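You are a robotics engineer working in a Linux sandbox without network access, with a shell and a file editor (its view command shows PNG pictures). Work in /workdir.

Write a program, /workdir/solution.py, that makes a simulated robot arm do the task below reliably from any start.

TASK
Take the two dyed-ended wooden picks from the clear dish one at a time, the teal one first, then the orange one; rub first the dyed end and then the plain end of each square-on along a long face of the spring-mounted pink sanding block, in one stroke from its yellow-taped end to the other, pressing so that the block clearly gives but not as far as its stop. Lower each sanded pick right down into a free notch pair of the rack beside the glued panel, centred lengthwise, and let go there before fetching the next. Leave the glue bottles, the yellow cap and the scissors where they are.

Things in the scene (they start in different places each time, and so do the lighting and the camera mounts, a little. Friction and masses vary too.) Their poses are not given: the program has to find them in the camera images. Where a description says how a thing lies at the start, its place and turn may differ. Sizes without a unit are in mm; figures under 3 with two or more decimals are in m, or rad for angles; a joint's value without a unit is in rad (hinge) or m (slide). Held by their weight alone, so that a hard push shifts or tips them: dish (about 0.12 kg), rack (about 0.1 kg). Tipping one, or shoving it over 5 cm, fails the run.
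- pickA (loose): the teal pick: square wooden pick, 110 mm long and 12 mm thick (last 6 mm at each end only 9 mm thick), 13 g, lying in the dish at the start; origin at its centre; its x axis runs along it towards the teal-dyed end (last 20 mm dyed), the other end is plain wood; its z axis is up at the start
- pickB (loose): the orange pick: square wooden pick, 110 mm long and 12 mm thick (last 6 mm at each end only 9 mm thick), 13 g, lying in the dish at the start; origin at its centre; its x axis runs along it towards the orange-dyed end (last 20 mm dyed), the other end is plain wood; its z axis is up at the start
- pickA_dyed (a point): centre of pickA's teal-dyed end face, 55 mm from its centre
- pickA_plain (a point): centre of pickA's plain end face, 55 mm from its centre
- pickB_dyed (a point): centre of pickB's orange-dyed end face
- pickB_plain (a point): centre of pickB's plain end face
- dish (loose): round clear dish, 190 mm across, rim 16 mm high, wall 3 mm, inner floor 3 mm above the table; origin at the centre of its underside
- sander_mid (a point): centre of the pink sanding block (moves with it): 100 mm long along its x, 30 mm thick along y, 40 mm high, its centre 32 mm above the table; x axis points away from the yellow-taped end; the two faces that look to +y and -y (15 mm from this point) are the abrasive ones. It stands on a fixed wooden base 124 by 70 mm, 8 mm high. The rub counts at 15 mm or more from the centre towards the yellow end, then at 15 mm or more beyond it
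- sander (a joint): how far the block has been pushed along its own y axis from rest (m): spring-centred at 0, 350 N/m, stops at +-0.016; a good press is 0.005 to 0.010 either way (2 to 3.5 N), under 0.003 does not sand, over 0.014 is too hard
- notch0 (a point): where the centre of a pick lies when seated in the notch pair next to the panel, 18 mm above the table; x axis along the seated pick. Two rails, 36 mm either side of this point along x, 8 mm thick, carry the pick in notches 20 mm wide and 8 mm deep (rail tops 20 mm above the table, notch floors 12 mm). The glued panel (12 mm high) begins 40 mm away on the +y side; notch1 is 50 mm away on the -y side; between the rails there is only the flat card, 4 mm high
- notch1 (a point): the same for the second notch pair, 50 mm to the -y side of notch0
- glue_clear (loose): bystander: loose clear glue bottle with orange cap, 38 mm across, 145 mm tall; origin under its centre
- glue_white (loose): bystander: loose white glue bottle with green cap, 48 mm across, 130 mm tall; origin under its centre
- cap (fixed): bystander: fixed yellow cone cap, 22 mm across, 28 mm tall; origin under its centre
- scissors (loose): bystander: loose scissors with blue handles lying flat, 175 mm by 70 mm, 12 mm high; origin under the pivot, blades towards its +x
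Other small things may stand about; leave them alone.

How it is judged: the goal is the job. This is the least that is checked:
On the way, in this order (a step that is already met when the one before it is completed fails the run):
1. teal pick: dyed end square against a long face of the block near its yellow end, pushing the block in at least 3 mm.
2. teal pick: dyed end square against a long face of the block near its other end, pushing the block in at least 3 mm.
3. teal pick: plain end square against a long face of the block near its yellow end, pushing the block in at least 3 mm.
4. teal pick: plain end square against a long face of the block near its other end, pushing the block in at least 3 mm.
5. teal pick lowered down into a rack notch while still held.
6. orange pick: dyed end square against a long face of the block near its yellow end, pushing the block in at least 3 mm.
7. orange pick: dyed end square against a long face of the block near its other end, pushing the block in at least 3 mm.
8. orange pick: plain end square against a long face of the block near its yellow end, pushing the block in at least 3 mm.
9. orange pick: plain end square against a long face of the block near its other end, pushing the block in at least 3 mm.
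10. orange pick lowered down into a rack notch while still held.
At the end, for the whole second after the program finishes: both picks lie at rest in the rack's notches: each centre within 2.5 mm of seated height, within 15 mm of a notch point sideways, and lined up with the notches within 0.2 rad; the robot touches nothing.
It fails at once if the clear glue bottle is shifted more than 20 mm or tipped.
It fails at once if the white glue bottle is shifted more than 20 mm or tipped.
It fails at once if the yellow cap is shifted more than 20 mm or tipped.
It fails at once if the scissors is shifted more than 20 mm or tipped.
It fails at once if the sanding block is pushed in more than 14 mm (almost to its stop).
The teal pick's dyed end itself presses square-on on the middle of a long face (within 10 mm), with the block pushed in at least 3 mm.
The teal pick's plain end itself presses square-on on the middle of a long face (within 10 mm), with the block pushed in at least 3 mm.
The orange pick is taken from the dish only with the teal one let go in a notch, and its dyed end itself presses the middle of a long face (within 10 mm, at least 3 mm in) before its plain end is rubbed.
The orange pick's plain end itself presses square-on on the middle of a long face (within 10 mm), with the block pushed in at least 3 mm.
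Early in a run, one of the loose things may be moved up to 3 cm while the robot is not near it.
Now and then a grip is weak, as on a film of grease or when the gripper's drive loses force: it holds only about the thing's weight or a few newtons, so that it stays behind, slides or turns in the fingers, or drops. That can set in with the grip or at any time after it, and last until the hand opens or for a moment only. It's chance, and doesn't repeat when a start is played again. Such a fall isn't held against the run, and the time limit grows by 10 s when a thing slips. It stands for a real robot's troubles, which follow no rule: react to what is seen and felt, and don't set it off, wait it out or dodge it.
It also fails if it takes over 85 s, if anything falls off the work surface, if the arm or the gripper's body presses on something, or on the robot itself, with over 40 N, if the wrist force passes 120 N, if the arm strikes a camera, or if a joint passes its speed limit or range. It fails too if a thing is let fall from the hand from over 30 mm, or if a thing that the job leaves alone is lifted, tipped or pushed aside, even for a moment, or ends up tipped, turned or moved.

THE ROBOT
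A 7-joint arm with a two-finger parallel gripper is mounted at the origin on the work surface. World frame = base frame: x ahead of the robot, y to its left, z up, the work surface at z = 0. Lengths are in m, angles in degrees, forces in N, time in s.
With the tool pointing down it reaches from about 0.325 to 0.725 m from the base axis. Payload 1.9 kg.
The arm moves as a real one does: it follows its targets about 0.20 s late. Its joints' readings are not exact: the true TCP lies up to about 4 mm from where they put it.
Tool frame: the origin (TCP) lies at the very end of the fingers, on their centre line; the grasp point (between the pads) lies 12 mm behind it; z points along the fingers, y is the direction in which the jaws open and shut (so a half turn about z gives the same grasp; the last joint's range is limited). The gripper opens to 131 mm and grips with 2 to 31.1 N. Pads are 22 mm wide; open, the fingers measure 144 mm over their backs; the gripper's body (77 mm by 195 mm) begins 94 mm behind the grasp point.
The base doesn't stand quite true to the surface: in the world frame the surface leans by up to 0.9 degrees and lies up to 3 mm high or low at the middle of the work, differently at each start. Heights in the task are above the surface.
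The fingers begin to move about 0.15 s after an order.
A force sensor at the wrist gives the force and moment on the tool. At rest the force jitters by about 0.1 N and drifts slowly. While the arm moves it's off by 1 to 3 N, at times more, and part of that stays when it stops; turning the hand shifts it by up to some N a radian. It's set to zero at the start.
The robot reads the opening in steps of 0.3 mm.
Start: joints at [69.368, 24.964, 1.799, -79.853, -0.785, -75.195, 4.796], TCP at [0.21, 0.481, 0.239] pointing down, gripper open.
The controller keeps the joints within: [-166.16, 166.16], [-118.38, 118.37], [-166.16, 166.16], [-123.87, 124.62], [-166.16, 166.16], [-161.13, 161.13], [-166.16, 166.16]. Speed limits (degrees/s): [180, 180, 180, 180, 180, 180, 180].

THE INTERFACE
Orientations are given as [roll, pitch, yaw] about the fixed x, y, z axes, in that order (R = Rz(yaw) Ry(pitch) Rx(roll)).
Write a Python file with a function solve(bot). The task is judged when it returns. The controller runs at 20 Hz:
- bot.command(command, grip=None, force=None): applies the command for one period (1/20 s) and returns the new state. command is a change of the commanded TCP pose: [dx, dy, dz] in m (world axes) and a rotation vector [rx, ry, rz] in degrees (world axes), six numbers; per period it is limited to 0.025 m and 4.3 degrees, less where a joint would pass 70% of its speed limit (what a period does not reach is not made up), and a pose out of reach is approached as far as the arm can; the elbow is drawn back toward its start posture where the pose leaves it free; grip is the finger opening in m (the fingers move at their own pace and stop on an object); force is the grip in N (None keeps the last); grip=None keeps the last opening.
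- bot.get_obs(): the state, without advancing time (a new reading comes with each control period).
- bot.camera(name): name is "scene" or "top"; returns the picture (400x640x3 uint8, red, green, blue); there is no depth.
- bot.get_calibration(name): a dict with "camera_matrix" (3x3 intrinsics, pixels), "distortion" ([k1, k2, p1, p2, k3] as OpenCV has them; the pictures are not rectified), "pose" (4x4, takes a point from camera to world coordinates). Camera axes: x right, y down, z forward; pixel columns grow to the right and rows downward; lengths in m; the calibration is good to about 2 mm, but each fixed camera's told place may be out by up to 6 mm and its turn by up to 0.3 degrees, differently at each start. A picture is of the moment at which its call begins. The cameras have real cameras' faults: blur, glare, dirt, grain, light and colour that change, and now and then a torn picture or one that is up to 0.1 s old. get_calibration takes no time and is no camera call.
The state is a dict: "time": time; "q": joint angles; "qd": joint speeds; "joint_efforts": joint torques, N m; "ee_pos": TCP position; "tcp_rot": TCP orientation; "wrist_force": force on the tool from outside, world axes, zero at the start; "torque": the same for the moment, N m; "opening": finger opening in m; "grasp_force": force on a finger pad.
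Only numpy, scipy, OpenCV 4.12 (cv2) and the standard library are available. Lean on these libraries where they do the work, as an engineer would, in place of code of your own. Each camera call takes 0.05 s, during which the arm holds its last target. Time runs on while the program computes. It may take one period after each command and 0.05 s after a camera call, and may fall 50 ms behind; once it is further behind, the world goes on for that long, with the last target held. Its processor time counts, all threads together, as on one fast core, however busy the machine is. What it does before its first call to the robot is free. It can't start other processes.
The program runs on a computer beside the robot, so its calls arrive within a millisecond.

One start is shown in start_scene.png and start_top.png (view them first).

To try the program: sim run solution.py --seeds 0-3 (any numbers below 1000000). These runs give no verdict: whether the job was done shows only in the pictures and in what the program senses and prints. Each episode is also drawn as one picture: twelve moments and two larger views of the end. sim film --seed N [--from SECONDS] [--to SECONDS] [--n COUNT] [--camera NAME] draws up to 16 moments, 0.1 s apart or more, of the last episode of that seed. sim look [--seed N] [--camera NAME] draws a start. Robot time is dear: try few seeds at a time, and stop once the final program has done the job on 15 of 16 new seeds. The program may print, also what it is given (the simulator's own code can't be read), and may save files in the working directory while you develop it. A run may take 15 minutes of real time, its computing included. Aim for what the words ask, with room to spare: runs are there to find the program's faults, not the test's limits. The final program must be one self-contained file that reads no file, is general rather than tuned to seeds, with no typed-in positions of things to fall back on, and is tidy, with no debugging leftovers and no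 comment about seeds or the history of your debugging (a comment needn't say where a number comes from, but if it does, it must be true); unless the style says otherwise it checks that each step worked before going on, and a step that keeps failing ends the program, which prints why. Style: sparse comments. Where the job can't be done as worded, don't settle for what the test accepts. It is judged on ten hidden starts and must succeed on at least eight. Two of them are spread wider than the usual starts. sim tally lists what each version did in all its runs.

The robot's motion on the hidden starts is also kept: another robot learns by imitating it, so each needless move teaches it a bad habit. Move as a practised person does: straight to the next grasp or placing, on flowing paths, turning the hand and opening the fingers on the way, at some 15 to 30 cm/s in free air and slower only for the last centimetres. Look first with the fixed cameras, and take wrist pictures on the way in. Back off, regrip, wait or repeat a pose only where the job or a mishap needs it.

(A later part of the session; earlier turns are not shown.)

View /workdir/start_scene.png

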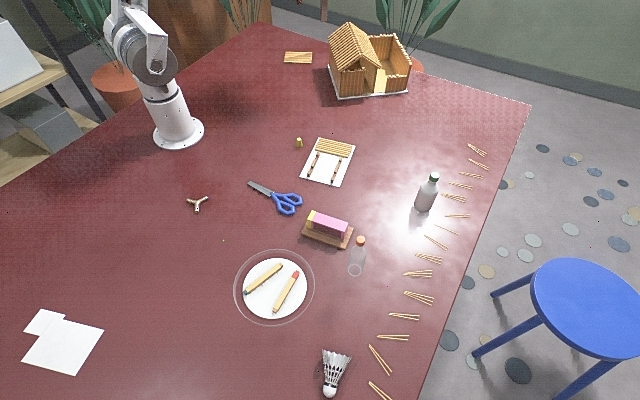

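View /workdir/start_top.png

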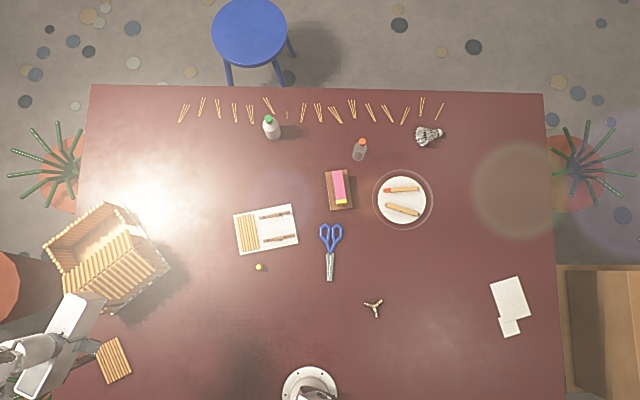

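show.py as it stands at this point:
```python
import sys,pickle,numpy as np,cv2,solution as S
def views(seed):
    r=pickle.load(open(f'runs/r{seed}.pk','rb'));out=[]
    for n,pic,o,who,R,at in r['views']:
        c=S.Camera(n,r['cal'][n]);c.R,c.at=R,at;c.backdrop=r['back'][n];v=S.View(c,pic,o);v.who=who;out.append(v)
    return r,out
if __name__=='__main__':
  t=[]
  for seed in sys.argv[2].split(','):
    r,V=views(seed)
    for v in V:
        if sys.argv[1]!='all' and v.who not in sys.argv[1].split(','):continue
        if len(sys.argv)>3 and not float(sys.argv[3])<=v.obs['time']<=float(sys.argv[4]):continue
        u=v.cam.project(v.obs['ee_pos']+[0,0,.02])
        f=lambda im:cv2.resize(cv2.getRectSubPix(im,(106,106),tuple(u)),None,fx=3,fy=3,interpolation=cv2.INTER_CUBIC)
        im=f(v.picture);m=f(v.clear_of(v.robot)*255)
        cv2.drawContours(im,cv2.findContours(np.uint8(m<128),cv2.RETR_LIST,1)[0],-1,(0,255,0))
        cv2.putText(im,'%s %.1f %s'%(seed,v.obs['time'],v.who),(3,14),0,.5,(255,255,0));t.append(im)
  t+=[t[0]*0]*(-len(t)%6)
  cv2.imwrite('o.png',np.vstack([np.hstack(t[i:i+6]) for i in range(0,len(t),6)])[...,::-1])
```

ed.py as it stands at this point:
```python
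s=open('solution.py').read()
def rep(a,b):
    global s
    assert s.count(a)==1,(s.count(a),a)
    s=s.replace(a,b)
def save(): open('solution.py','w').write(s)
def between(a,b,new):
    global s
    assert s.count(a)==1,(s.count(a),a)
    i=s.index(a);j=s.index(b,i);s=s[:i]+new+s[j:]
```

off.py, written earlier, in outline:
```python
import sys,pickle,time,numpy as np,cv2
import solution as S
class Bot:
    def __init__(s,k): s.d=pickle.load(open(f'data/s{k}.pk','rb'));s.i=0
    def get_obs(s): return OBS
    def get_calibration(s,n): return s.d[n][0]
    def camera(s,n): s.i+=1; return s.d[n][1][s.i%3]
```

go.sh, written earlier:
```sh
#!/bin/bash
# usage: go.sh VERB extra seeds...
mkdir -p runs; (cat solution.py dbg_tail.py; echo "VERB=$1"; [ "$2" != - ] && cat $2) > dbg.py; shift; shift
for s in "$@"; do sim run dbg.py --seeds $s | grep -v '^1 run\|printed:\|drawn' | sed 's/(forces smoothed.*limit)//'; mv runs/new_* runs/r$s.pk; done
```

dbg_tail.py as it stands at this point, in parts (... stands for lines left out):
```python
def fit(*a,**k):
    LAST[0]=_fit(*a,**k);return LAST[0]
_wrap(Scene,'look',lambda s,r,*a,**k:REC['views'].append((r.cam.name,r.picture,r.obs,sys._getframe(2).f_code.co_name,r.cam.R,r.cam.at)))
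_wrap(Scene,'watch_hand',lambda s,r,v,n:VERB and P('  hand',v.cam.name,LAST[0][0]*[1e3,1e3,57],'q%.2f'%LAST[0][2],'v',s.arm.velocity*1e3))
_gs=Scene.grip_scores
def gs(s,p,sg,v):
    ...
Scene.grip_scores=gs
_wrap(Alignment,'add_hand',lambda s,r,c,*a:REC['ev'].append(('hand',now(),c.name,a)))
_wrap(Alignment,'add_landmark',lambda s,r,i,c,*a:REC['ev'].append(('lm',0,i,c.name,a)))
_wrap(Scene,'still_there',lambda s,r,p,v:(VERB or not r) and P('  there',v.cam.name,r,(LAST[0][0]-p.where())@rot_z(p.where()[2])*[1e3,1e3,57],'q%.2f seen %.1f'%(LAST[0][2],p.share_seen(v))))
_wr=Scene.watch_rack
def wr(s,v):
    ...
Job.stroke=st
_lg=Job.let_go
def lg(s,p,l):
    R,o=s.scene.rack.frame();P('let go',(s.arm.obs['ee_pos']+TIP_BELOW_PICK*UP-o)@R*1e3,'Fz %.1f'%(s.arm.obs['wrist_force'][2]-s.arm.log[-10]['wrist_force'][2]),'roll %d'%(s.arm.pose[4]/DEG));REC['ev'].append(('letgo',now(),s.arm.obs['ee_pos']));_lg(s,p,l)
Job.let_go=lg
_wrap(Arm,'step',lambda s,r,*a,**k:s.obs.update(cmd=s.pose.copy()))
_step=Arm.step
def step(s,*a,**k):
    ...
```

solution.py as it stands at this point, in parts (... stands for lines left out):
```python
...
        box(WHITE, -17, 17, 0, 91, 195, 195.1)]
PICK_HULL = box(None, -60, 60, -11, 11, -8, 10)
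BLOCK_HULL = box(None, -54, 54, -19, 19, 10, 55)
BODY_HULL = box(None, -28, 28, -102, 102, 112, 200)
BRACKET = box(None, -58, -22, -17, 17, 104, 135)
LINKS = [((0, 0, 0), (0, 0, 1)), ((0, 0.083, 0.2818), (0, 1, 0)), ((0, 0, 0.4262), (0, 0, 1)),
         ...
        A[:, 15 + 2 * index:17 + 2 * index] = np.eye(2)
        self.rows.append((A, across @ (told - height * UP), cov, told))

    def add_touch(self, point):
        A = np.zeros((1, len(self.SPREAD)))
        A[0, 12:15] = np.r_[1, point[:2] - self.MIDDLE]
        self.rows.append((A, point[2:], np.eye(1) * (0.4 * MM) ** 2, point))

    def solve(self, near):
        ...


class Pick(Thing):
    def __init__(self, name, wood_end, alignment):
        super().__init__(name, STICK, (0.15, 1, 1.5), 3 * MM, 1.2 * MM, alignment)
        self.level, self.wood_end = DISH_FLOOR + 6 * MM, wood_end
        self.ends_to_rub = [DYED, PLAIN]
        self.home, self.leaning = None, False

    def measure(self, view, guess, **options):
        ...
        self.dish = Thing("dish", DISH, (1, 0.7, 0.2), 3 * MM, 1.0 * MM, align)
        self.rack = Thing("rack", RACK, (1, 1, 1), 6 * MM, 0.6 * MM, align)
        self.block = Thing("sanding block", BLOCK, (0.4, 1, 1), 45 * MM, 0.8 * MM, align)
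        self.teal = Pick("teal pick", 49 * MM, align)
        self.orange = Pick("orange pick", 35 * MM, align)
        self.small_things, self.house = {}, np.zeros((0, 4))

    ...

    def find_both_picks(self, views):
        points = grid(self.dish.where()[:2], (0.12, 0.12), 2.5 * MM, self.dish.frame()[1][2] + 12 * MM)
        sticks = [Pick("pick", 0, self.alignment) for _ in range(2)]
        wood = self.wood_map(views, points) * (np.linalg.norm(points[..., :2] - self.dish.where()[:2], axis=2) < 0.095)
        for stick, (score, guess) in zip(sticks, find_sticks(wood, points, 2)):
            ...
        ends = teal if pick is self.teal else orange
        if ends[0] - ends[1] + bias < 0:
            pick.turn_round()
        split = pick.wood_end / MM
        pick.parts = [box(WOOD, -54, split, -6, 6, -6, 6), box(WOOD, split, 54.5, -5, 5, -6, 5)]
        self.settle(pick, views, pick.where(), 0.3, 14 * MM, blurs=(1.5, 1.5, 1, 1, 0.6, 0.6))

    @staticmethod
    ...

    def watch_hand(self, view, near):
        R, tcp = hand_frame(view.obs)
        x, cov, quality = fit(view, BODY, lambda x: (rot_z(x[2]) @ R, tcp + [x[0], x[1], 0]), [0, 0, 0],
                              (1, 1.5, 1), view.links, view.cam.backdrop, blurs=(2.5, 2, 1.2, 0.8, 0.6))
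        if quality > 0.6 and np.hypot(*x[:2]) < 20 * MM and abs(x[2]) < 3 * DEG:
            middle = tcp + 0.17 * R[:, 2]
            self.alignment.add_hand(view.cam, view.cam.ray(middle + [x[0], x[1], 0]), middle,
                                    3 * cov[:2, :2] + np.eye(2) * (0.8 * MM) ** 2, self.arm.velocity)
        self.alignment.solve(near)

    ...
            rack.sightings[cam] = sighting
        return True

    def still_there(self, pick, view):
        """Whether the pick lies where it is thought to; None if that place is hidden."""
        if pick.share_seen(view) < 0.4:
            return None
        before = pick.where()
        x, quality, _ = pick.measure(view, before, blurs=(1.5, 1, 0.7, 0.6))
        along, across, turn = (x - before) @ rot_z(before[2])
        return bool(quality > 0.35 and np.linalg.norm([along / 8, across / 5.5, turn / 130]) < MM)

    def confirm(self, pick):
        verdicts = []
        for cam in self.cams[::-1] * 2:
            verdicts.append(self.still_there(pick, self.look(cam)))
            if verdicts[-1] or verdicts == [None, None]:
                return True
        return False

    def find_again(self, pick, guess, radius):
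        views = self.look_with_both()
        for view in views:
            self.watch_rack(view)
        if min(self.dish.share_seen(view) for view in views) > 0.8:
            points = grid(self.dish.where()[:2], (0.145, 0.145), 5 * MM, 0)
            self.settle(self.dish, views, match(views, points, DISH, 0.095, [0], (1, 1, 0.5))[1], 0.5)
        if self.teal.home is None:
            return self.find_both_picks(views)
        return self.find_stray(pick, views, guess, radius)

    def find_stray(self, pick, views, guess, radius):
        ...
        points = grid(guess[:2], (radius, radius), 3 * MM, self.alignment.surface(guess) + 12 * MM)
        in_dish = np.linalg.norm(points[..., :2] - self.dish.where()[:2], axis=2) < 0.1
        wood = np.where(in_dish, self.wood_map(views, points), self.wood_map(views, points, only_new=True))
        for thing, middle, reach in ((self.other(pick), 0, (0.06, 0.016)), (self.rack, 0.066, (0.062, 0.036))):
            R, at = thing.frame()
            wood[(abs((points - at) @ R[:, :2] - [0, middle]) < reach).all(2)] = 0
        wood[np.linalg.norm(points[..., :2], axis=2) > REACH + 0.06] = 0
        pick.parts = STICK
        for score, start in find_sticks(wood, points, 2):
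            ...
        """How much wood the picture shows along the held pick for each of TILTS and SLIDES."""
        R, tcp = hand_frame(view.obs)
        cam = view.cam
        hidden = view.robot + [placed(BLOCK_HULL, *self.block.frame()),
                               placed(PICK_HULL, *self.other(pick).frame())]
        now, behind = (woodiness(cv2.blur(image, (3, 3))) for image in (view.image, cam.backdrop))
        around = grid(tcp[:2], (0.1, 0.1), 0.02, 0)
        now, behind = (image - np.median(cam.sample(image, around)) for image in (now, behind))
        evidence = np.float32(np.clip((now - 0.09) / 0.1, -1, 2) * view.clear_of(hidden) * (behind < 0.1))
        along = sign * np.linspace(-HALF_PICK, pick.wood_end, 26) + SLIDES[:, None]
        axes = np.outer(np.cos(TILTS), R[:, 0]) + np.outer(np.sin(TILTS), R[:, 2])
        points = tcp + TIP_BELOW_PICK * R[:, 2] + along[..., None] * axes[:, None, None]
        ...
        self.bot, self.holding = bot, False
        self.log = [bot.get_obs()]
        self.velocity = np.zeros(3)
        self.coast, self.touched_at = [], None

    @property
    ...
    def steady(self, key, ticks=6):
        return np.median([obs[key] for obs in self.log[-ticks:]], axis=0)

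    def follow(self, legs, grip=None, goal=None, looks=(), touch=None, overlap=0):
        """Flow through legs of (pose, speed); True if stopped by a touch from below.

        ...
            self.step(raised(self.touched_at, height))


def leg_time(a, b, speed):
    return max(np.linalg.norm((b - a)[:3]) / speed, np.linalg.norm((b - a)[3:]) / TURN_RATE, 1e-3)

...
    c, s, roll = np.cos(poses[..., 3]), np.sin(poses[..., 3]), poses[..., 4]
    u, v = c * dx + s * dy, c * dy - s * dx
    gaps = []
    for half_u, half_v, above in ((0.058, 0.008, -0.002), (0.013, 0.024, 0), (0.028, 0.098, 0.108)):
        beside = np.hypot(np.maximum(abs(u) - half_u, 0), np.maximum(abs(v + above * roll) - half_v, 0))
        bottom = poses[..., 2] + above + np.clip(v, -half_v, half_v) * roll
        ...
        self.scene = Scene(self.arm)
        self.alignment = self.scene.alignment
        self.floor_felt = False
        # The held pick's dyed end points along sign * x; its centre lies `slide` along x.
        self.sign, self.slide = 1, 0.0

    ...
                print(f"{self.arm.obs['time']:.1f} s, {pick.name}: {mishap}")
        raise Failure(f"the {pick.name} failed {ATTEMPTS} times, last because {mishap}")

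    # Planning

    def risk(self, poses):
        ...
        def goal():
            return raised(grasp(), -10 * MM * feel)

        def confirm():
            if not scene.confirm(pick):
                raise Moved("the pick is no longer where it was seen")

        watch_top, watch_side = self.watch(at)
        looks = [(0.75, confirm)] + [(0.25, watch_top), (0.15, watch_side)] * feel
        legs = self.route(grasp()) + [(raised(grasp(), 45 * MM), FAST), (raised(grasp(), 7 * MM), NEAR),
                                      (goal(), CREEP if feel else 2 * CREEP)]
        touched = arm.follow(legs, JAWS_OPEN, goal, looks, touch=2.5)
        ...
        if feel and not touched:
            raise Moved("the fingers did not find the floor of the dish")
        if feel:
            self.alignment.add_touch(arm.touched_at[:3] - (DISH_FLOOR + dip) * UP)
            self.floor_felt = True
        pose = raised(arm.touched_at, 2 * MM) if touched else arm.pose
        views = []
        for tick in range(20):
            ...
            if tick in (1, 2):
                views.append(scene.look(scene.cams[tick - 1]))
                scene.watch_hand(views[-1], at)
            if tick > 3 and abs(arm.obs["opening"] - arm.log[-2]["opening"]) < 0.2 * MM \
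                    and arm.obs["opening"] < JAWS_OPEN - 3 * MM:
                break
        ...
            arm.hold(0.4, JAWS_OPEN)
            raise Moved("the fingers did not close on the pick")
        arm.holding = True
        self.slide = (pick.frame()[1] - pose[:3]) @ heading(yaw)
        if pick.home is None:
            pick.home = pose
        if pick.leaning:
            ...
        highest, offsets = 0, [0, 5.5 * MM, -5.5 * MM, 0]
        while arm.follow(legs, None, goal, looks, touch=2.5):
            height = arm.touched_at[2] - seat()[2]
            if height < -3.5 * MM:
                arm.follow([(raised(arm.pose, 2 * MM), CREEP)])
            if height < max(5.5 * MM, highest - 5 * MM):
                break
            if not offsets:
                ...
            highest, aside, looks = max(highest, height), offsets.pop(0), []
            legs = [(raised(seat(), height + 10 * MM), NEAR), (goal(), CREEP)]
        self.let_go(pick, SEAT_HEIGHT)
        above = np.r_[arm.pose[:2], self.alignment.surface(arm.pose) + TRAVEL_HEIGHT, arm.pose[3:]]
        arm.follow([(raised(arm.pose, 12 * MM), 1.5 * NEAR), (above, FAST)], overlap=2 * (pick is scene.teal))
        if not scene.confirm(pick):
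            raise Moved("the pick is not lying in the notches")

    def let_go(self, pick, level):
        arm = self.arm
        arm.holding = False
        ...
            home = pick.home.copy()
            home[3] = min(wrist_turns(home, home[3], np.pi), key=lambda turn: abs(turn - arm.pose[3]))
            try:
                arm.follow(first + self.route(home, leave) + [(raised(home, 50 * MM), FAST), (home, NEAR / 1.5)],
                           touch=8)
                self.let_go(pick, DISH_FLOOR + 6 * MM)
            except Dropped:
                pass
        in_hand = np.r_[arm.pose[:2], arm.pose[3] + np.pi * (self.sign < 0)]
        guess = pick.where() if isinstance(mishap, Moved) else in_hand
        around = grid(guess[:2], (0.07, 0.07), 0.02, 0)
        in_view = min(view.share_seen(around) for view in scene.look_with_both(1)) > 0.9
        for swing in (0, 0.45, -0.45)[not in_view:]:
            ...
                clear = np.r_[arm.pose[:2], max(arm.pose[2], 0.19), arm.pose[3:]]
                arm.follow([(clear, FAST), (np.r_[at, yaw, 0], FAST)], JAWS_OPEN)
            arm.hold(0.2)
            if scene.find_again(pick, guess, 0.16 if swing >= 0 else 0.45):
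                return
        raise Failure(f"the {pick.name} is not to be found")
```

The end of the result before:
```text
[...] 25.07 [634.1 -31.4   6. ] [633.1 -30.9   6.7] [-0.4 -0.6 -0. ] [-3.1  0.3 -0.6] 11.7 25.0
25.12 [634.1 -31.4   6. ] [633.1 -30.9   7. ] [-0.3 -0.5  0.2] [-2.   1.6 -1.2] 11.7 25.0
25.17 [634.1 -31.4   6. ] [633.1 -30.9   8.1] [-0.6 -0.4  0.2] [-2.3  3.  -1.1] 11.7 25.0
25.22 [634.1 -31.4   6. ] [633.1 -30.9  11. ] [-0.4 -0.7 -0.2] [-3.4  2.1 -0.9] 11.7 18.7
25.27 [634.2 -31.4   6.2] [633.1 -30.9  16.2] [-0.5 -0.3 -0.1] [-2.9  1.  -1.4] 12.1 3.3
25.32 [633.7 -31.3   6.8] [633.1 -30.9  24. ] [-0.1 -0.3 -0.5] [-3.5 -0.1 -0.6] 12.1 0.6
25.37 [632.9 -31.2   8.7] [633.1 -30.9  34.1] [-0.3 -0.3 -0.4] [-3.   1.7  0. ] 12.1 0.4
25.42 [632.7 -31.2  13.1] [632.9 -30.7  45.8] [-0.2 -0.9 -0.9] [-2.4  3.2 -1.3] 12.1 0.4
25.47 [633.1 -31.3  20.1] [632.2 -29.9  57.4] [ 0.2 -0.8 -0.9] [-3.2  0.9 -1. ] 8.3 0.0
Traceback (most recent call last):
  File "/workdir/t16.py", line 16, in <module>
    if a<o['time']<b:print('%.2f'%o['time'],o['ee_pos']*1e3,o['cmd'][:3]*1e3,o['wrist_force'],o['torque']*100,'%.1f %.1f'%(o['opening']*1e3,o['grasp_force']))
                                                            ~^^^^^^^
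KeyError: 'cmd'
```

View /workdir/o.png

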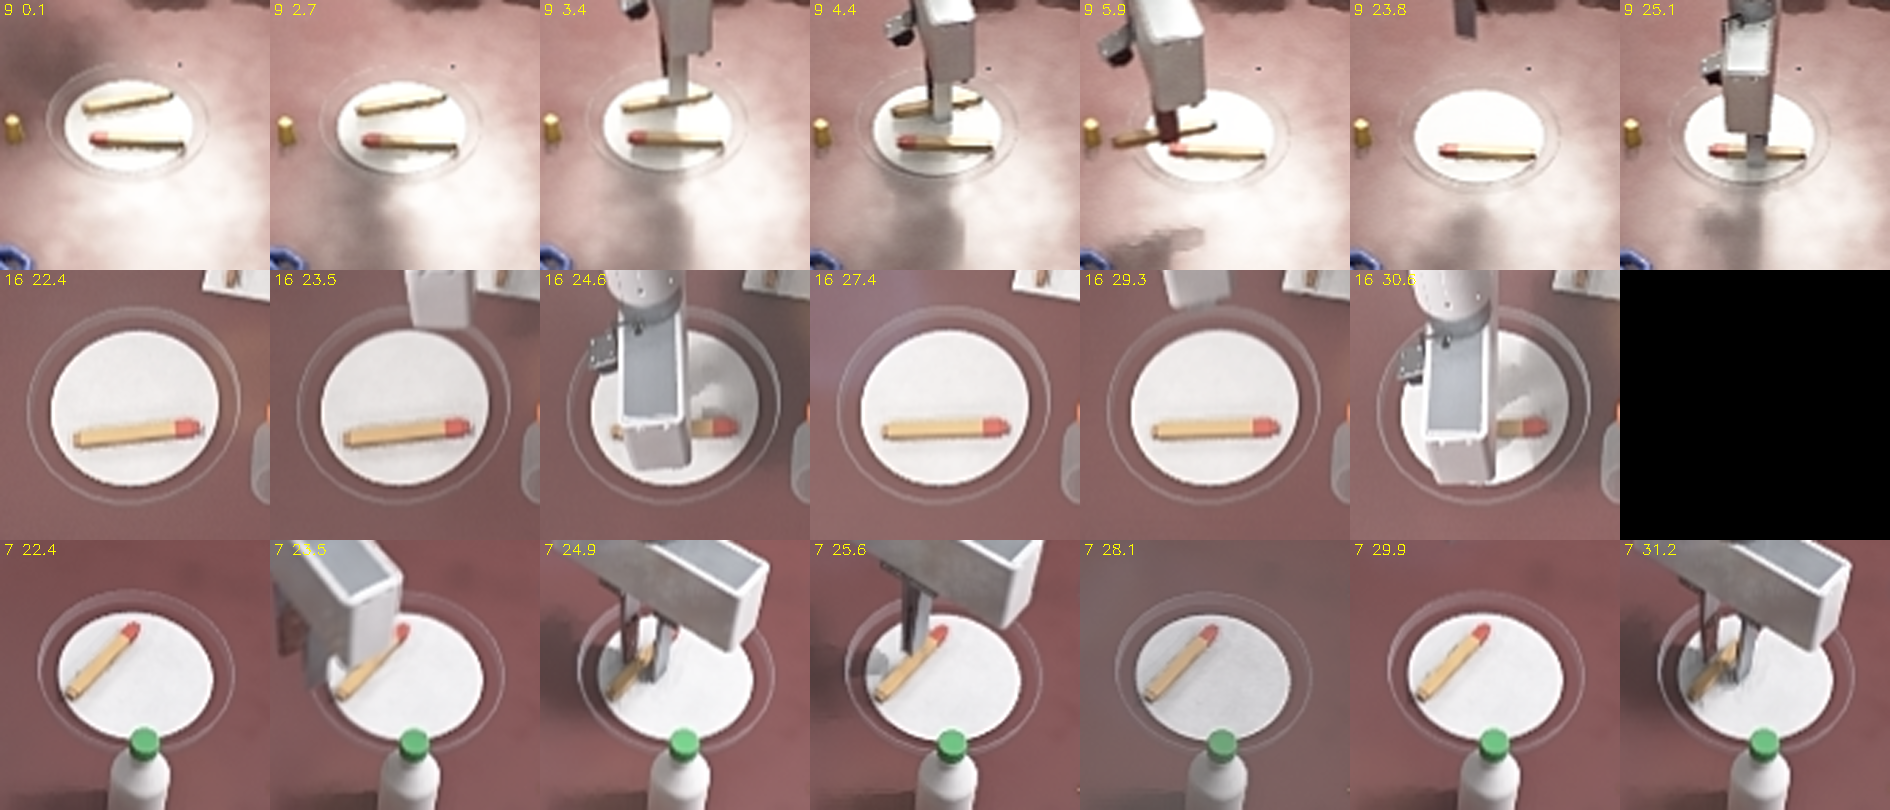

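```bash
cd /workdir; cat > t17.py <<'E'
from show import *
np.set_printoptions(precision=1,suppress=True,linewidth=200)
r,V=views(9);R,o0=r['rack'];t=[]
for v in V:
    if v.cam.name=='scene' and (v.obs['time']>35 or 16<v.obs['time']<20 or 25<v.obs['time']<28):
        u=v.cam.project(o0);im=cv2.resize(cv2.getRectSubPix(v.picture,(120,120),tuple(u)),None,fx=2.6,fy=2.6,interpolation=cv2.INTER_CUBIC)
        cv2.putText(im,'%.1f'%(v.obs['time']),(3,14),0,.5,(255,255,0));t.append(im)
t+=[t[0]*0]*(-len(t)%6)
cv2.imwrite('o.png',np.vstack([np.hstack(t[i:i+6]) for i in range(0,len(t),6)])[...,::-1])
for o in r['log']:
    if o['wrist_force'][2]>2.5 and o['time']>10 or 25<o['time']<25.3:print('%.2f'%o['time'],(o['ee_pos']-o0)@R*1e3,o['ee_pos'][2]*1e3,o['wrist_force'],o['torque']@R*100,'%.1f %.1f'%(o['opening']*1e3,o['grasp_force']))
E
python3 t17.py
```

View /workdir/o.png

```text
16.96 [ 1.4 -0.8 18.1] 13.448254395372915 [-1.  -0.1  3.3] [10.3  8.1  0.4] 11.7 24.9
17.01 [ 1.6 -1.2 18. ] 13.38553014325002 [-1.9  1.6 11.2] [50.9 18.9  1.8] 11.7 25.0
17.06 [ 1.6 -1.2 18. ] 13.388691492825487 [-2.1  1.9 12.8] [58.3 23.5  1.7] 11.7 25.0
17.11 [ 1.7 -1.4 18. ] 13.383057188998587 [-1.3  0.7  9.2] [31.3 17.4  1.1] 11.7 25.0
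17.16 [ 1.7 -1.5 18. ] 13.416633276173037 [-0.6  0.5  7.5] [24.2  0.1  0.9] 11.7 25.0
17.21 [ 1.7 -1.5 18. ] 13.39124410260626 [-0.7  0.8  9.1] [25.6  0.8  1.7] 11.7 25.0
17.26 [ 1.7 -1.5 18. ] 13.389508308087779 [-0.3  1.1 10. ] [33.  -6.5  0.9] 11.7 25.0
25.02 [116.8 383.6  10.1] 5.490517203279578 [-0.3 -0.3 -0. ] [-0.4  0.2  0.8] 34.0 0.0
25.12 [116.8 383.6   9.6] 5.015877323598462 [-0.5 -0.3 -0.1] [-0.3 -0.  -0. ] 29.4 0.0
25.22 [116.6 383.6   9.4] 4.7538164731821855 [-0.1 -0.2  1.5] [0.8 1.4 0.9] 11.7 25.1
25.27 [116.7 383.6   9.4] 4.758884841712833 [-0.2 -0.1  0.5] [3.4 0.8 0.4] 11.7 25.0
36.12 [ -0.3 -50.9  20.9] 16.336971504821857 [ 0.  -0.4  3.9] [ 7.2 -0.3 -0.1] 11.7 25.0
36.17 [ -0.3 -51.   20.9] 16.270406949594538 [-1.3  2.1 10.8] [54.2 16.1  1.2] 11.7 25.0
36.22 [ -0.3 -51.   20.9] 16.276240574443076 [-2.1  2.3 11.1] [51.5 20.6  1.3] 11.7 25.0
36.27 [ -0.2 -51.2  20.9] 16.329930691546537 [-0.4  0.1  3.2] [ 7.6 -1.   1.9] 11.7 25.0
37.92 [ -0.4 -50.4  21. ] 16.387730695427976 [-1.7  1.   3.2] [21.7 11.3  1.1] 11.7 25.0
37.97 [ -0.  -50.9  20.9] 16.318126520544116 [-1.4  1.3  8.6] [43.  13.4  2.2] 11.7 25.0
38.02 [ -0.  -50.9  20.9] 16.33663966232131 [-1.5  1.   9.1] [43.5 16.8  2.2] 11.7 25.0
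39.47 [ -0.  -45.9  28.9] 24.254693274030814 [-1.5  0.8  5.4] [24.9 13.7  0.9] 11.7 25.0
39.52 [  0.1 -46.2  28.8] 24.15648708431402 [-1.7  1.   9.1] [38.8 15.3  1.9] 11.7 25.0
39.57 [  0.2 -46.2  28.7] 24.096494741769636 [-1.6  1.1  9.6] [39.4 16.8  1.7] 11.7 25.0
39.62 [  0.1 -46.2  28.9] 24.26722913428288 [-0.4 -0.8  2.9] [-3.3 -0.4  0.7] 11.7 25.0
41.67 [ -0.1 -55.8  21. ] 16.429641186467684 [-1.4  1.2  4.1] [23.6 10.6  2.2] 11.7 25.0
41.72 [  0.2 -56.1  21. ] 16.41069688688472 [-1.7  1.6  8.3] [46.8 13.8  3.1] 11.7 25.0
41.77 [  0.1 -56.1  21. ] 16.40143328145846 [-1.7  1.7  9.1] [50.8 18.4  3.1] 11.7 25.0
41.82 [  0.1 -56.   21. ] 16.440715088416862 [-0.3  0.2  3. ] [11.3 -0.4  2.4] 11.7 25.0
```

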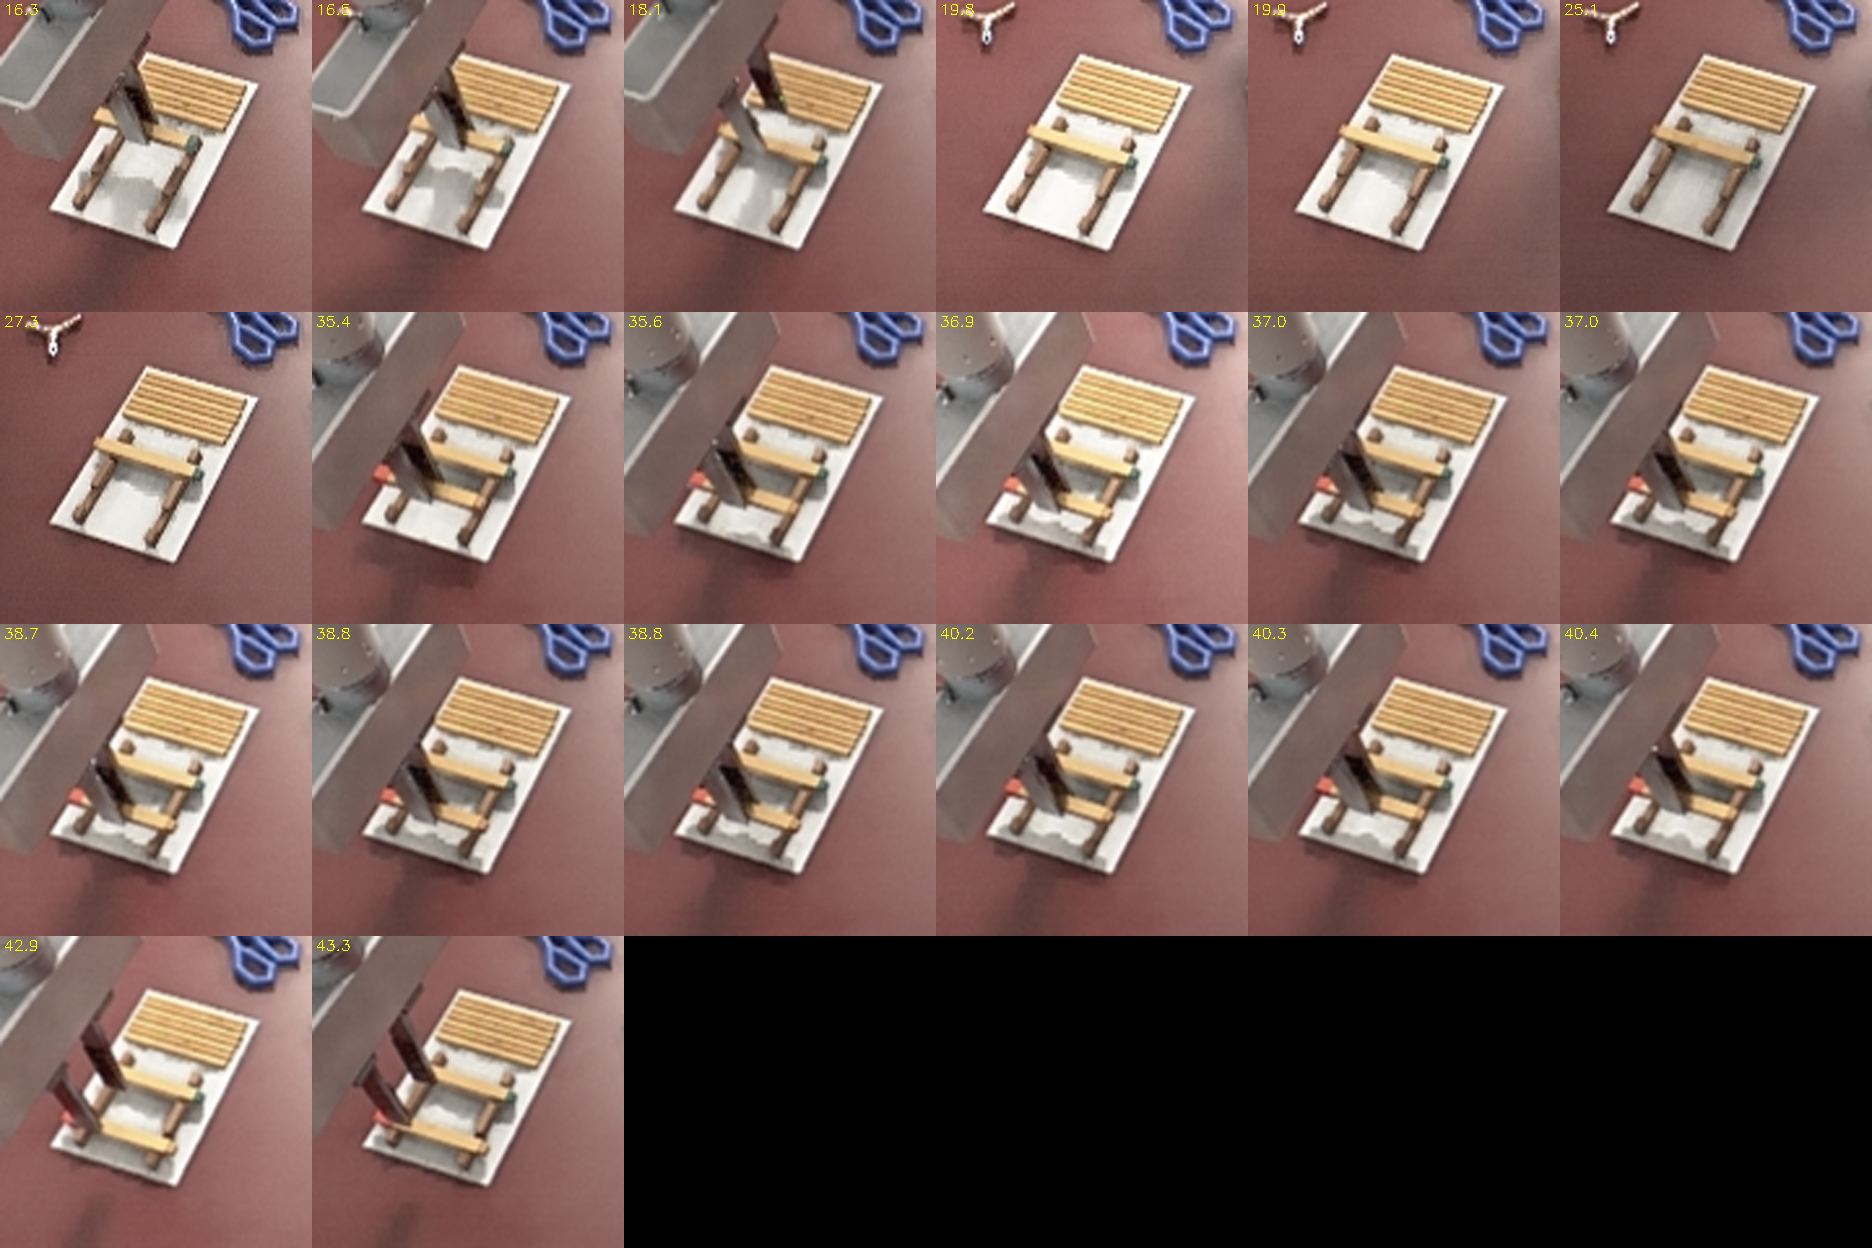

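```bash
cd /workdir; python3 - <<'E'
from ed import *
import ed
between("BODY = [","PICK_HULL",'''BODY = [box(WHITE, -21.7, 21.7, -96.6, 96.6, 123.3, 196.3)] + [
    box(WHITE, -18.5, 18.5, y0, y1, 196.3, 196.4) for y0, y1 in ((-93.4, 0), (0, 93.4))]
''')
between("        x, cov, quality = fit(view, BODY","            middle = tcp",'''        x, cov, quality = fit(view, BODY, lambda x: (R, tcp + [x[0], x[1], 0]), [0, 0], (1, 1.5, 1),
                              view.links + [placed(BRACKET, R, tcp)], view.cam.backdrop, (2.5, 2, 1.2, 0.8, 0.6))
        if quality > 0.75 and np.hypot(*x) < 20 * MM:
''')
rep("3 * cov[:2, :2] + np.eye(2) * (0.8","5 * cov + np.eye(2) * (0.8")
rep("    def add_touch(self, point):","    def add_touch(self, point, spread):")
rep("np.eye(1) * (0.4 * MM) ** 2","np.eye(1) * spread ** 2")
rep('''        split = pick.wood_end / MM
        pick.parts = [box(WOOD, -54, split, -6, 6, -6, 6), box(WOOD, split, 54.5, -5, 5, -6, 5)]
''','''        pick.parts = pick.model
''')
rep('''    def __init__(self, name, wood_end, alignment):''','''    def __init__(self, name, model, alignment):''')
rep("self.level, self.wood_end = DISH_FLOOR + 6 * MM, wood_end","self.level, self.model = DISH_FLOOR + 6 * MM, model")
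rep("self.home, self.leaning = None, False","self.home, self.leaning, self.racked = None, False, False")
rep('"teal pick", 49 * MM','"teal pick", TEAL_PICK');rep('"orange pick", 35 * MM','"orange pick", ORANGE_PICK');rep('Pick("pick", 0,','Pick("pick", STICK,')
rep("pick.wood_end, 26)","pick.model[0][1][:, 0].max(), 26)")
rep("BODY = [","TEAL_PICK = [box(WOOD, -52.5, 50.5, -6, 6, -6, 6), box(None, 50.5, 56, -5, 5, -6, 5)]\nORANGE_PICK = [box(WOOD, -55, 33.5, -6, 6, -6, 6), box(None, 33.5, 53, -5, 5, -6, 5)]\nBODY = [")
between("    def still_there","    def confirm",'''    def still_there(self, pick, view):
        """Whether the pick lies about where it is thought to; None if that place is hidden."""
        if pick.share_seen(view) < 0.5:
            return None
        before = pick.where()
        x, quality, sighting = pick.measure(view, before, blurs=(2.5, 2, 1.5, 1, 0.7, 0.6))
        along, across, turn = (x - before) @ rot_z(before[2])
        miss = np.linalg.norm([along / 8, across / 5.5, turn / 130]) / MM
        if not pick.racked and quality > 0.75 and 0.7 < miss < 1.7:
            pick.sightings = {view.cam: sighting}
            return True
        return bool(quality > 0.45 and miss < 1)

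''')
rep('''        for thing, middle, reach in ((self.other(pick), 0, (0.06, 0.016)), (self.rack, 0.066, (0.062, 0.036))):
            R, at = thing.frame()
            wood[(abs((points - at) @ R[:, :2] - [0, middle]) < reach).all(2)] = 0
''','''        for thing, parts in ((self.other(pick), [PICK_HULL]), (self.rack, RACK_HULLS)):
            R, at = thing.frame()
            local = (points - at) @ R[:, :2]
            for _, v in parts:
                wood[((local > v[0, :2] - 4 * MM) & (local < v[2, :2] + 4 * MM)).all(2)] = 0
''')
rep("BODY_HULL = ","RACK_HULLS = [box(None, -57, 57, 37, 96, 4, 12)] + [box(None, x - 5, x + 5, -74, 24, 4, 20) for x in (-36, 36)]\nBODY_HULL = ")
rep('''        hidden = view.robot + [placed(BLOCK_HULL, *self.block.frame()),
                               placed(PICK_HULL, *self.other(pick).frame())]
''','''        hidden = view.robot + [placed(hull, *self.rack.frame()) for hull in RACK_HULLS] + [
            placed(BLOCK_HULL, *self.block.frame()), placed(PICK_HULL, *self.other(pick).frame())]
''')
# arm
rep("self.coast, self.touched_at = [], None","self.touched_at, self.free_force = None, 0.0")
between("    def follow(","def leg_time",'''    def follow(self, legs, grip=None, goal=None, looks=(), touch=None):
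        """Flow through legs of (pose, speed); True if stopped by a touch from below.

        `goal` gives the latest estimate of the last pose, `looks` are (seconds before the last
        leg, action), and `touch` is the force that ends the last leg.
        """
        poses, times = [self.pose], [0.0]
        for pose, speed in legs:
            times.append(times[-1] + leg_time(poses[-1], pose, speed))
            poses.append(pose)
        blend = np.hanning(11)[1:-1]
        clock = np.arange(1 - len(blend), times[-1] / TICK + len(blend)) * TICK
        path = np.array([np.convolve(np.interp(clock, times, axis), blend / blend.sum(), "valid")
                         for axis in np.transpose(poses)]).T[1:]
        looks = sorted(looks, key=lambda look: -look[0])
        shift, wanted = np.zeros(5), np.zeros(5)
        self.free_force = self.obs["wrist_force"][2]
        for i, pose in enumerate(path):
            to_last_leg = times[-2] - (i - len(blend) / 2) * TICK
            if looks and to_last_leg <= looks[0][0]:
                looks.pop(0)[1]()
                if goal:
                    wanted = goal() - poses[-1]
            shift += np.clip(0.4 * (wanted - shift), -5 * MM, 5 * MM)
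            self.step(pose + shift, grip)
            if touch and self.push() > touch + 3 * (to_last_leg > 0) + 6 * (to_last_leg > 0.4):
                self.touched_at = np.r_[self.pose[:2], self.obs["ee_pos"][2], self.pose[3:]]
                # Overcorrect briefly, to cancel the descent that the lagging arm still has to make.
                for height in (6 * MM, 6 * MM, 1.5 * MM):
                    self.step(raised(self.touched_at, height))
                return True
            self.free_force += (0.5 if i < 10 else 0.1) * self.push()
        return False

    def push(self):
        return self.obs["wrist_force"][2] - self.free_force

    def lift_off(self):
        """Ease off a touch; fingers that move while pressing would drag the support along."""
        for tick in range(10):
            if self.push() < 1.5:
                break
            self.step(raised(self.touched_at, (4 + 0.5 * tick) * MM))


''')
rep("((0.058, 0.008, -0.002), (0.013, 0.024, 0), (0.028, 0.098, 0.108))","((0.058, 0.008, -0.002), (0.013, 0.024, 0), (0.024, 0.098, 0.112),\n                                  (0.056, 0.018, 0.104))")
# job
between("        # The held pick's dyed","    # Planning",'''        # The held pick's dyed end points along sign * x; its centre is at (slide, 0, depth).
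        self.sign, self.slide, self.depth = 1, 0.0, GRIP_DEPTH

    def run(self):
        self.survey()
        picks = (self.scene.teal, self.scene.orange)
        mishap, failures = None, {pick: 0 for pick in picks}
        while not all(pick.racked for pick in picks):
            notch = int(picks[0].racked)
            pick = picks[notch]
            try:
                if mishap:
                    self.recover(pick, mishap)
                mishap = None
                self.fetch(pick, notch)
                while pick.ends_to_rub:
                    self.rub(pick, notch)
                    pick.ends_to_rub.pop(0)
                self.lay(pick, notch)
                if pick is picks[-1]:
                    self.withdraw()
                    self.check_racked(pick)
            except Mishap as trouble:
                mishap = trouble
                print(f"{self.arm.obs['time']:.1f} s, {pick.name}: {mishap}")
                failures[pick] += 1
                if failures[pick] == ATTEMPTS:
                    raise Failure(f"{ATTEMPTS} tries with the {pick.name} failed, the last because {mishap}")

    def survey(self):
        for attempt in range(1, ATTEMPTS + 1):
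            try:
                self.scene.survey()
                break
            except Mishap as mishap:
                if attempt == ATTEMPTS:
                    raise Failure(mishap)
                self.alignment.rows.clear()
        self.arm.take_over()

''')
ed.s=ed.s.replace("TIP_BELOW_PICK","GRIP_DEPTH")
rep("RUB_HEIGHT + lift - GRIP_DEPTH","RUB_HEIGHT + lift - self.depth")
rep("aside + roll * GRIP_DEPTH, -GRIP_DEPTH]","aside + roll * self.depth, -self.depth]")
rep('''            if not scene.confirm(pick):
                raise Moved("the pick is no longer where it was seen")
''','''            if scene.confirm(pick) is False:
                raise Moved("the pick is no longer where it was seen")
''')
rep('''        looks = [(0.75, confirm)] + [(0.25, watch_top), (0.15, watch_side)] * feel
''','''        looks = [(0.85, confirm)] + [(0.25, watch_top), (0.15, watch_side)] * feel
        if pick is scene.orange and pick.home is None:
            looks.append((0.7, lambda: self.check_racked(scene.teal)))
''')
rep('''            if verdicts[-1] or verdicts == [None, None]:
                return True
''','''            if verdicts[-1] or verdicts == [None, None]:
                return verdicts[-1]
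''')
rep("(DISH_FLOOR + dip) * UP)","(DISH_FLOOR + dip) * UP, 0.4 * MM)")
between("        pose = raised(arm.touched_at, 2 * MM) if","            if tick > 3 and",'''        pose = arm.pose
        if touched:
            arm.lift_off()
            pose = raised(arm.touched_at, 2.5 * MM)
        views = []
        for tick in range(20):
            arm.step(raised(pose, -0.5 * dip * (tick > 2)), 0)
            if tick < 2:
                views.append(scene.look(scene.cams[tick]))
                scene.watch_hand(views[-1], at)
''')
rep("if tick > 3 and","if tick > 2 and")
rep('''        self.slide = (pick.frame()[1] - pose[:3]) @ heading(yaw)
''','''        self.slide, _, depth = (pick.frame()[1] - arm.obs["ee_pos"]) @ rot_z(yaw)
        self.depth = np.clip(depth, MM, 7 * MM)
''')
rep('''            if height < -3.5 * MM:
                arm.follow([(raised(arm.pose, 2 * MM), CREEP)])
''','''            if abs(height) < 3.5 * MM:
                self.alignment.add_touch(arm.touched_at[:3] + (self.depth - SEAT_HEIGHT) * UP, 1.2 * MM)
            elif height < 0:
                arm.lift_off()
''')
between("        above = np.r_[arm.pose[:2], self.alignment","    def let_go",'''        pick.racked = True

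    def withdraw(self):
        up = raised(self.arm.pose, 60 * MM)
        back = raised(up, 70 * MM) * [0.86, 0.86, 1, 1, 0]
        self.arm.follow([(up, FAST), (back, FAST)])

    def check_racked(self, pick):
        if self.scene.confirm(pick) is False:
            pick.racked = False
            raise Moved(f"the {pick.name} is not lying in the notches")

''')
rep('''                arm.follow(first + self.route(home, leave) + [(raised(home, 50 * MM), FAST), (home, NEAR / 1.5)],
                           touch=8)
''','''                legs = first + self.route(home, leave) + [(raised(home, 50 * MM), FAST), (home, NEAR / 1.5)]
                if arm.follow(legs, touch=8):
                    arm.lift_off()
''')
between("        around = grid(guess[:2], (0.07","            if scene.find_again",'''        for swing in (0, 0.45, -0.45):
            legs = [(np.r_[arm.pose[:2], max(arm.pose[2], 0.2 if swing else 0.14), arm.pose[3], 0], FAST)]
            if swing:
                azimuth = np.arctan2(guess[1], guess[0]) + swing
                at = 0.43 * heading(azimuth) + 0.24 * UP
                yaw = min(wrist_turns(at, azimuth + np.pi / 2, np.pi), key=lambda turn: abs(turn - arm.pose[3]))
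                legs.append((np.r_[at, yaw, 0], FAST))
            arm.follow(legs, JAWS_OPEN)
''')
rep('''        if min(self.dish.share_seen(view) for view in views) > 0.8:
            points = grid(self.dish.where()[:2], (0.145, 0.145), 5 * MM, 0)
            self.settle(self.dish, views, match(views, points, DISH, 0.095, [0], (1, 1, 0.5))[1], 0.5)
        if self.teal.home is None:
            return self.find_both_picks(views)
''','''        clear = [view for view in views if self.dish.share_seen(view) > 0.9]
        if clear:
            points = grid(self.dish.where()[:2], (0.145, 0.145), 5 * MM, 0)
            self.settle(self.dish, clear, match(clear, points, DISH, 0.095, [0], (1, 1, 0.5))[1], 0.5)
        if self.teal.home is None:
            return len(clear) == 2 and self.find_both_picks(views)
''')
save()
s=open('dbg_tail.py').read()
s=s.replace("LAST[0][0]*[1e3,1e3,57],'q","LAST[0][0]*1e3,'q").replace("(VERB or not r) and P('  there'","(VERB or r is False) and P('  there'")
s=s.replace("(s.arm.obs['ee_pos']+TIP_BELOW_PICK*UP-o)@R*1e3,","(s.arm.obs['ee_pos']+s.depth*UP-o)@R*1e3,'depth %.1f'%(s.depth*1e3),")
s=s.replace("        T=np.diff","""        sc=J.scene
        for v in sc.look_with_both(1) if now()<80 else ():
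            if sc.rack.share_seen(v)>.5:
                x=sc.rack.measure(v,sc.rack.where(),[placed(PICK_HULL,*p.frame()) for p in(sc.teal,sc.orange)])[0];o=[]
                for k,p in enumerate((sc.teal,sc.orange)):
                    y,q,_=p.measure(v,p.where());o+=[((y-x)@rot_z(x[2])+[0,.05*k,0])[:2]*1e3,'%.1fdeg q%.2f'%(wrap(2*(y-x)[2])/2/DEG,q)]
                print('final',v.cam.name,*o)
        T=np.diff""")
s=s.replace("_wrap(Arm,'step',","_wrap(Job,'check_racked',lambda s,r,p:P('dish moved',(s.scene.dish.measure(s.scene.look(s.scene.cams[0]),s.scene.dish.where())[0]-s.scene.dish.where(s.scene.cams[0]))[:2]*1e3) if p is s.scene.orange else 0)\n_wrap(Arm,'step',")
open('dbg_tail.py','w').write(s)
E
cat > t18.py <<'E'
from off import *
import collections
rng=np.random.default_rng(0);C=collections.Counter()
for k in range(0,120):
    b,j=make(k);sc=j.scene;V=[sc.look(c) for c in sc.cams[::-1]]
    for p in (sc.teal,sc.orange):
        keep=dict(p.sightings);R,at=p.frame();w=p.where()
        for d in (0,8,13,20,30):
            a=rng.uniform(0,6.3);q=at+d*1e-3*S.heading(a)+.003*S.UP
            p.sightings={c:(c.ray(q),w[2],np.eye(3)*1e-6) for c in sc.cams} if d else dict(keep)
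            ok=any(sc.still_there(p,v) for v in V);e=abs((p.where()-w)@S.rot_z(w[2]))*1e3
            C[d,'no' if not ok else 'good' if e[0]<9 and e[1]<6 else 'BAD']+=1
        p.sightings=keep
print(sorted(C.items()))
E
export OMP_NUM_THREADS=1; python3 t18.py; ./go.sh 0 - 9 16 6 17 18 24
```

```text
[((0, 'BAD'), 1), ((0, 'good'), 239), ((8, 'BAD'), 9), ((8, 'good'), 231), ((13, 'BAD'), 19), ((13, 'good'), 109), ((13, 'no'), 112), ((20, 'BAD'), 33), ((20, 'no'), 207), ((30, 'BAD'), 17), ((30, 'no'), 223)]
seed 9: ran (35.35 s, 0.9 s of it while the program computed)
  peaks : {'wrist_N': 15.47, 'joint_speed': 0.25}
    4.25 touch-pred -0.2
    5.75   rack top True [18.5  7.4 -0.1] q0.96 seen 1.00
    9.70 stroke depth 6.6..8.2 face err -2.1 -> -1.5 slope 1.04 roll 0
    14.25 stroke depth 6.4..7.4 face err 1.9 -> 1.5 slope 0.95 roll 0
    17.15 let go [ 2.3 -1.3 23. ] depth 5.3 Fz 8.9 roll 0
    25.25 stroke depth 6.0..7.4 face err -0.8 -> -1.1 slope 1.01 roll 0
    29.40 stroke depth 6.3..7.8 face err 0.7 -> 0.7 slope 0.94 roll 0
    31.95 let go [  2.6 -51.1  22.8] depth 4.7 Fz 1.3 roll 0
    33.35 dish moved [1.  0.1]
    33.35 DONE
    final scene [ 1.4 -2.4] -0.4deg q0.86 [-2.5  0.2] -0.7deg q0.92
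    start 1.10 stalls [0.15]
seed 16: ran (41.73 s, 0.88 s of it while the program computed)
  peaks : {'wrist_N': 10.48, 'joint_speed': 0.47}
    5.66 touch-pred 3.2
    7.86   rack top True [ -7.3 -17.3  -0.1] q0.97 seen 0.97
    12.26 stroke depth 6.3..7.8 face err -1.1 -> -2.6 slope 0.64 roll -7
    18.01 stroke depth 5.9..7.7 face err -3.1 -> -4.1 slope 0.91 roll 7
    21.61 touch-pred 1.3
    21.61 let go [ 1.8 -1.  19.4] depth 5.2 Fz 3.0 roll 0
    30.11 stroke depth 6.6..7.8 face err -0.4 -> 1.1 slope 0.98 roll 0
    34.41 stroke depth 6.4..7.7 face err -0.7 -> -2.0 slope 0.89 roll 7
    38.31 touch-pred -0.1
    38.31 let go [  1.1 -50.6  18.2] depth 4.3 Fz 0.5 roll 0
    39.76 dish moved [ 0.1 -0.3]
    39.76 DONE
    final scene [-2.5  8.6] 0.7deg q0.57 [ 1.2 -0.5] 0.1deg q0.87
    start 1.11 stalls [0.15]
seed 6: ran (44.76 s, 0.86 s of it while the program computed)
  peaks : {'wrist_N': 9.02, 'joint_speed': 0.41}
    5.41 touch-pred 3.0
    6.11   rack top True [23.4 -3.   0.2] q0.96 seen 1.00
    10.31 stroke depth 6.2..7.0 face err -1.2 -> -0.4 slope 0.96 roll 0
    16.26 stroke depth 6.1..6.7 face err -2.8 -> -2.0 slope 1.08 roll 0
    20.71 touch-pred 2.8
    20.71 let go [ 3.8  0.9 20.8] depth 5.1 Fz 2.9 roll 0
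    23.46   there scene False [-3.2 -7.3  0.9] q0.64 seen 1.0
    31.01 stroke depth 6.6..7.5 face err -4.1 -> -3.3 slope 0.98 roll 0
    36.86 stroke depth 6.4..7.2 face err 0.2 -> 0.8 slope 1.01 roll 0
    41.31 touch-pred -0.8
    41.31 let go [  1.  -49.1  17. ] depth 4.6 Fz 3.0 roll 0
    42.76 dish moved [ 0.2 -0.5]
    42.76 DONE
    final scene [ 2.5 10.3] 1.5deg q0.65 [-1.4 -1.1] -0.4deg q0.78
    start 1.06 stalls [0.15, 0.15]
seed 17: ran (38.88 s, 0.88 s of it while the program computed)
  peaks : {'wrist_N': 11.6, 'joint_speed': 0.53}
    4.39 touch-pred 3.5
    6.44   rack top True [  0.6 -17.2  -0.4] q0.90 seen 1.00
    10.14 stroke depth 6.9..8.1 face err -5.0 -> -4.6 slope 0.99 roll 0
    14.74 stroke depth 6.2..7.2 face err 4.4 -> 3.8 slope 0.87 roll 0
    18.04 touch-pred 2.1
    18.04 let go [ 0.1 -2.  20.2] depth 3.8 Fz 1.7 roll 0
    27.54 stroke depth 6.3..8.0 face err -3.4 -> -3.2 slope 1.06 roll 0
    32.09 stroke depth 6.2..7.3 face err 3.1 -> 2.5 slope 0.87 roll 0
    35.44 touch-pred 0.5
    35.44 let go [  2.  -51.5  18.2] depth 5.1 Fz 1.1 roll 0
    36.89 dish moved [-0.4 -0.4]
    36.89 DONE
    final scene [ 0.1 -1.5] 0.4deg q0.65 [-3.3 -2. ] -0.3deg q0.78
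    start 1.09 stalls [0.15]
seed 18: ran (38.23 s, 0.88 s of it while the program computed)
  peaks : {'wrist_N': 11.41, 'joint_speed': 0.52}
    3.80 touch-pred 1.3
    6.15   rack top True [ 3.7 26.9 -0.2] q0.97 seen 0.88
    10.00 stroke depth 6.9..8.1 face err -1.6 -> -1.6 slope 0.96 roll 0
    14.50 stroke depth 6.1..7.3 face err 2.2 -> 1.8 slope 0.86 roll -14
    15.70   rack top True [-0.3  1.1 -0.2] q0.96 seen 1.00
    17.95 touch-pred 3.2
    17.95 let go [ 2.  -0.5 21.3] depth 4.8 Fz 3.0 roll 0
    27.15 stroke depth 6.7..8.3 face err 1.3 -> 1.4 slope 0.93 roll 0
    31.50 stroke depth 6.1..7.3 face err -0.9 -> -1.4 slope 0.80 roll 14
    34.85 touch-pred 1.6
    34.85 let go [  3.  -50.3  19.5] depth 4.7 Fz 0.8 roll 0
    36.25 dish moved [ 0.2 -0. ]
    36.25 DONE
    final scene [1.8 0.2] 0.1deg q0.86 [2.4 0.8] 0.1deg q0.89
    start 1.10 stalls [0.15]
seed 24: ran (36.18 s, 0.97 s of it while the program computed)
  peaks : {'wrist_N': 22.15, 'joint_speed': 0.43}
    4.37 touch-pred 2.2
    5.07   rack top True [-10.4 -27.9  -0.4] q0.97 seen 1.00
    9.07 stroke depth 6.1..7.9 face err -1.9 -> -2.6 slope 1.02 roll 0
    13.38 stroke depth 6.4..7.6 face err 1.3 -> 1.3 slope 0.93 roll 0
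    16.52 touch-pred -0.1
    16.52 let go [ 1.4  0.1 17.8] depth 5.0 Fz 13.9 roll 0
    24.98 stroke depth 6.3..7.4 face err -2.4 -> -2.7 slope 0.96 roll 0
    29.27 stroke depth 6.2..7.4 face err 1.4 -> 1.5 slope 0.96 roll 0
    32.77 touch-pred -1.6
    32.77 let go [  0.1 -50.4  16.1] depth 1.0 Fz 7.6 roll 0
    34.17 dish moved [0.2 0.3]
    34.17 DONE
    final scene [ 1.9 -1.8] -0.6deg q0.77 [ 0.  -2.5] -0.2deg q0.84
    start 1.12 stalls [0.16, 0.15]
```

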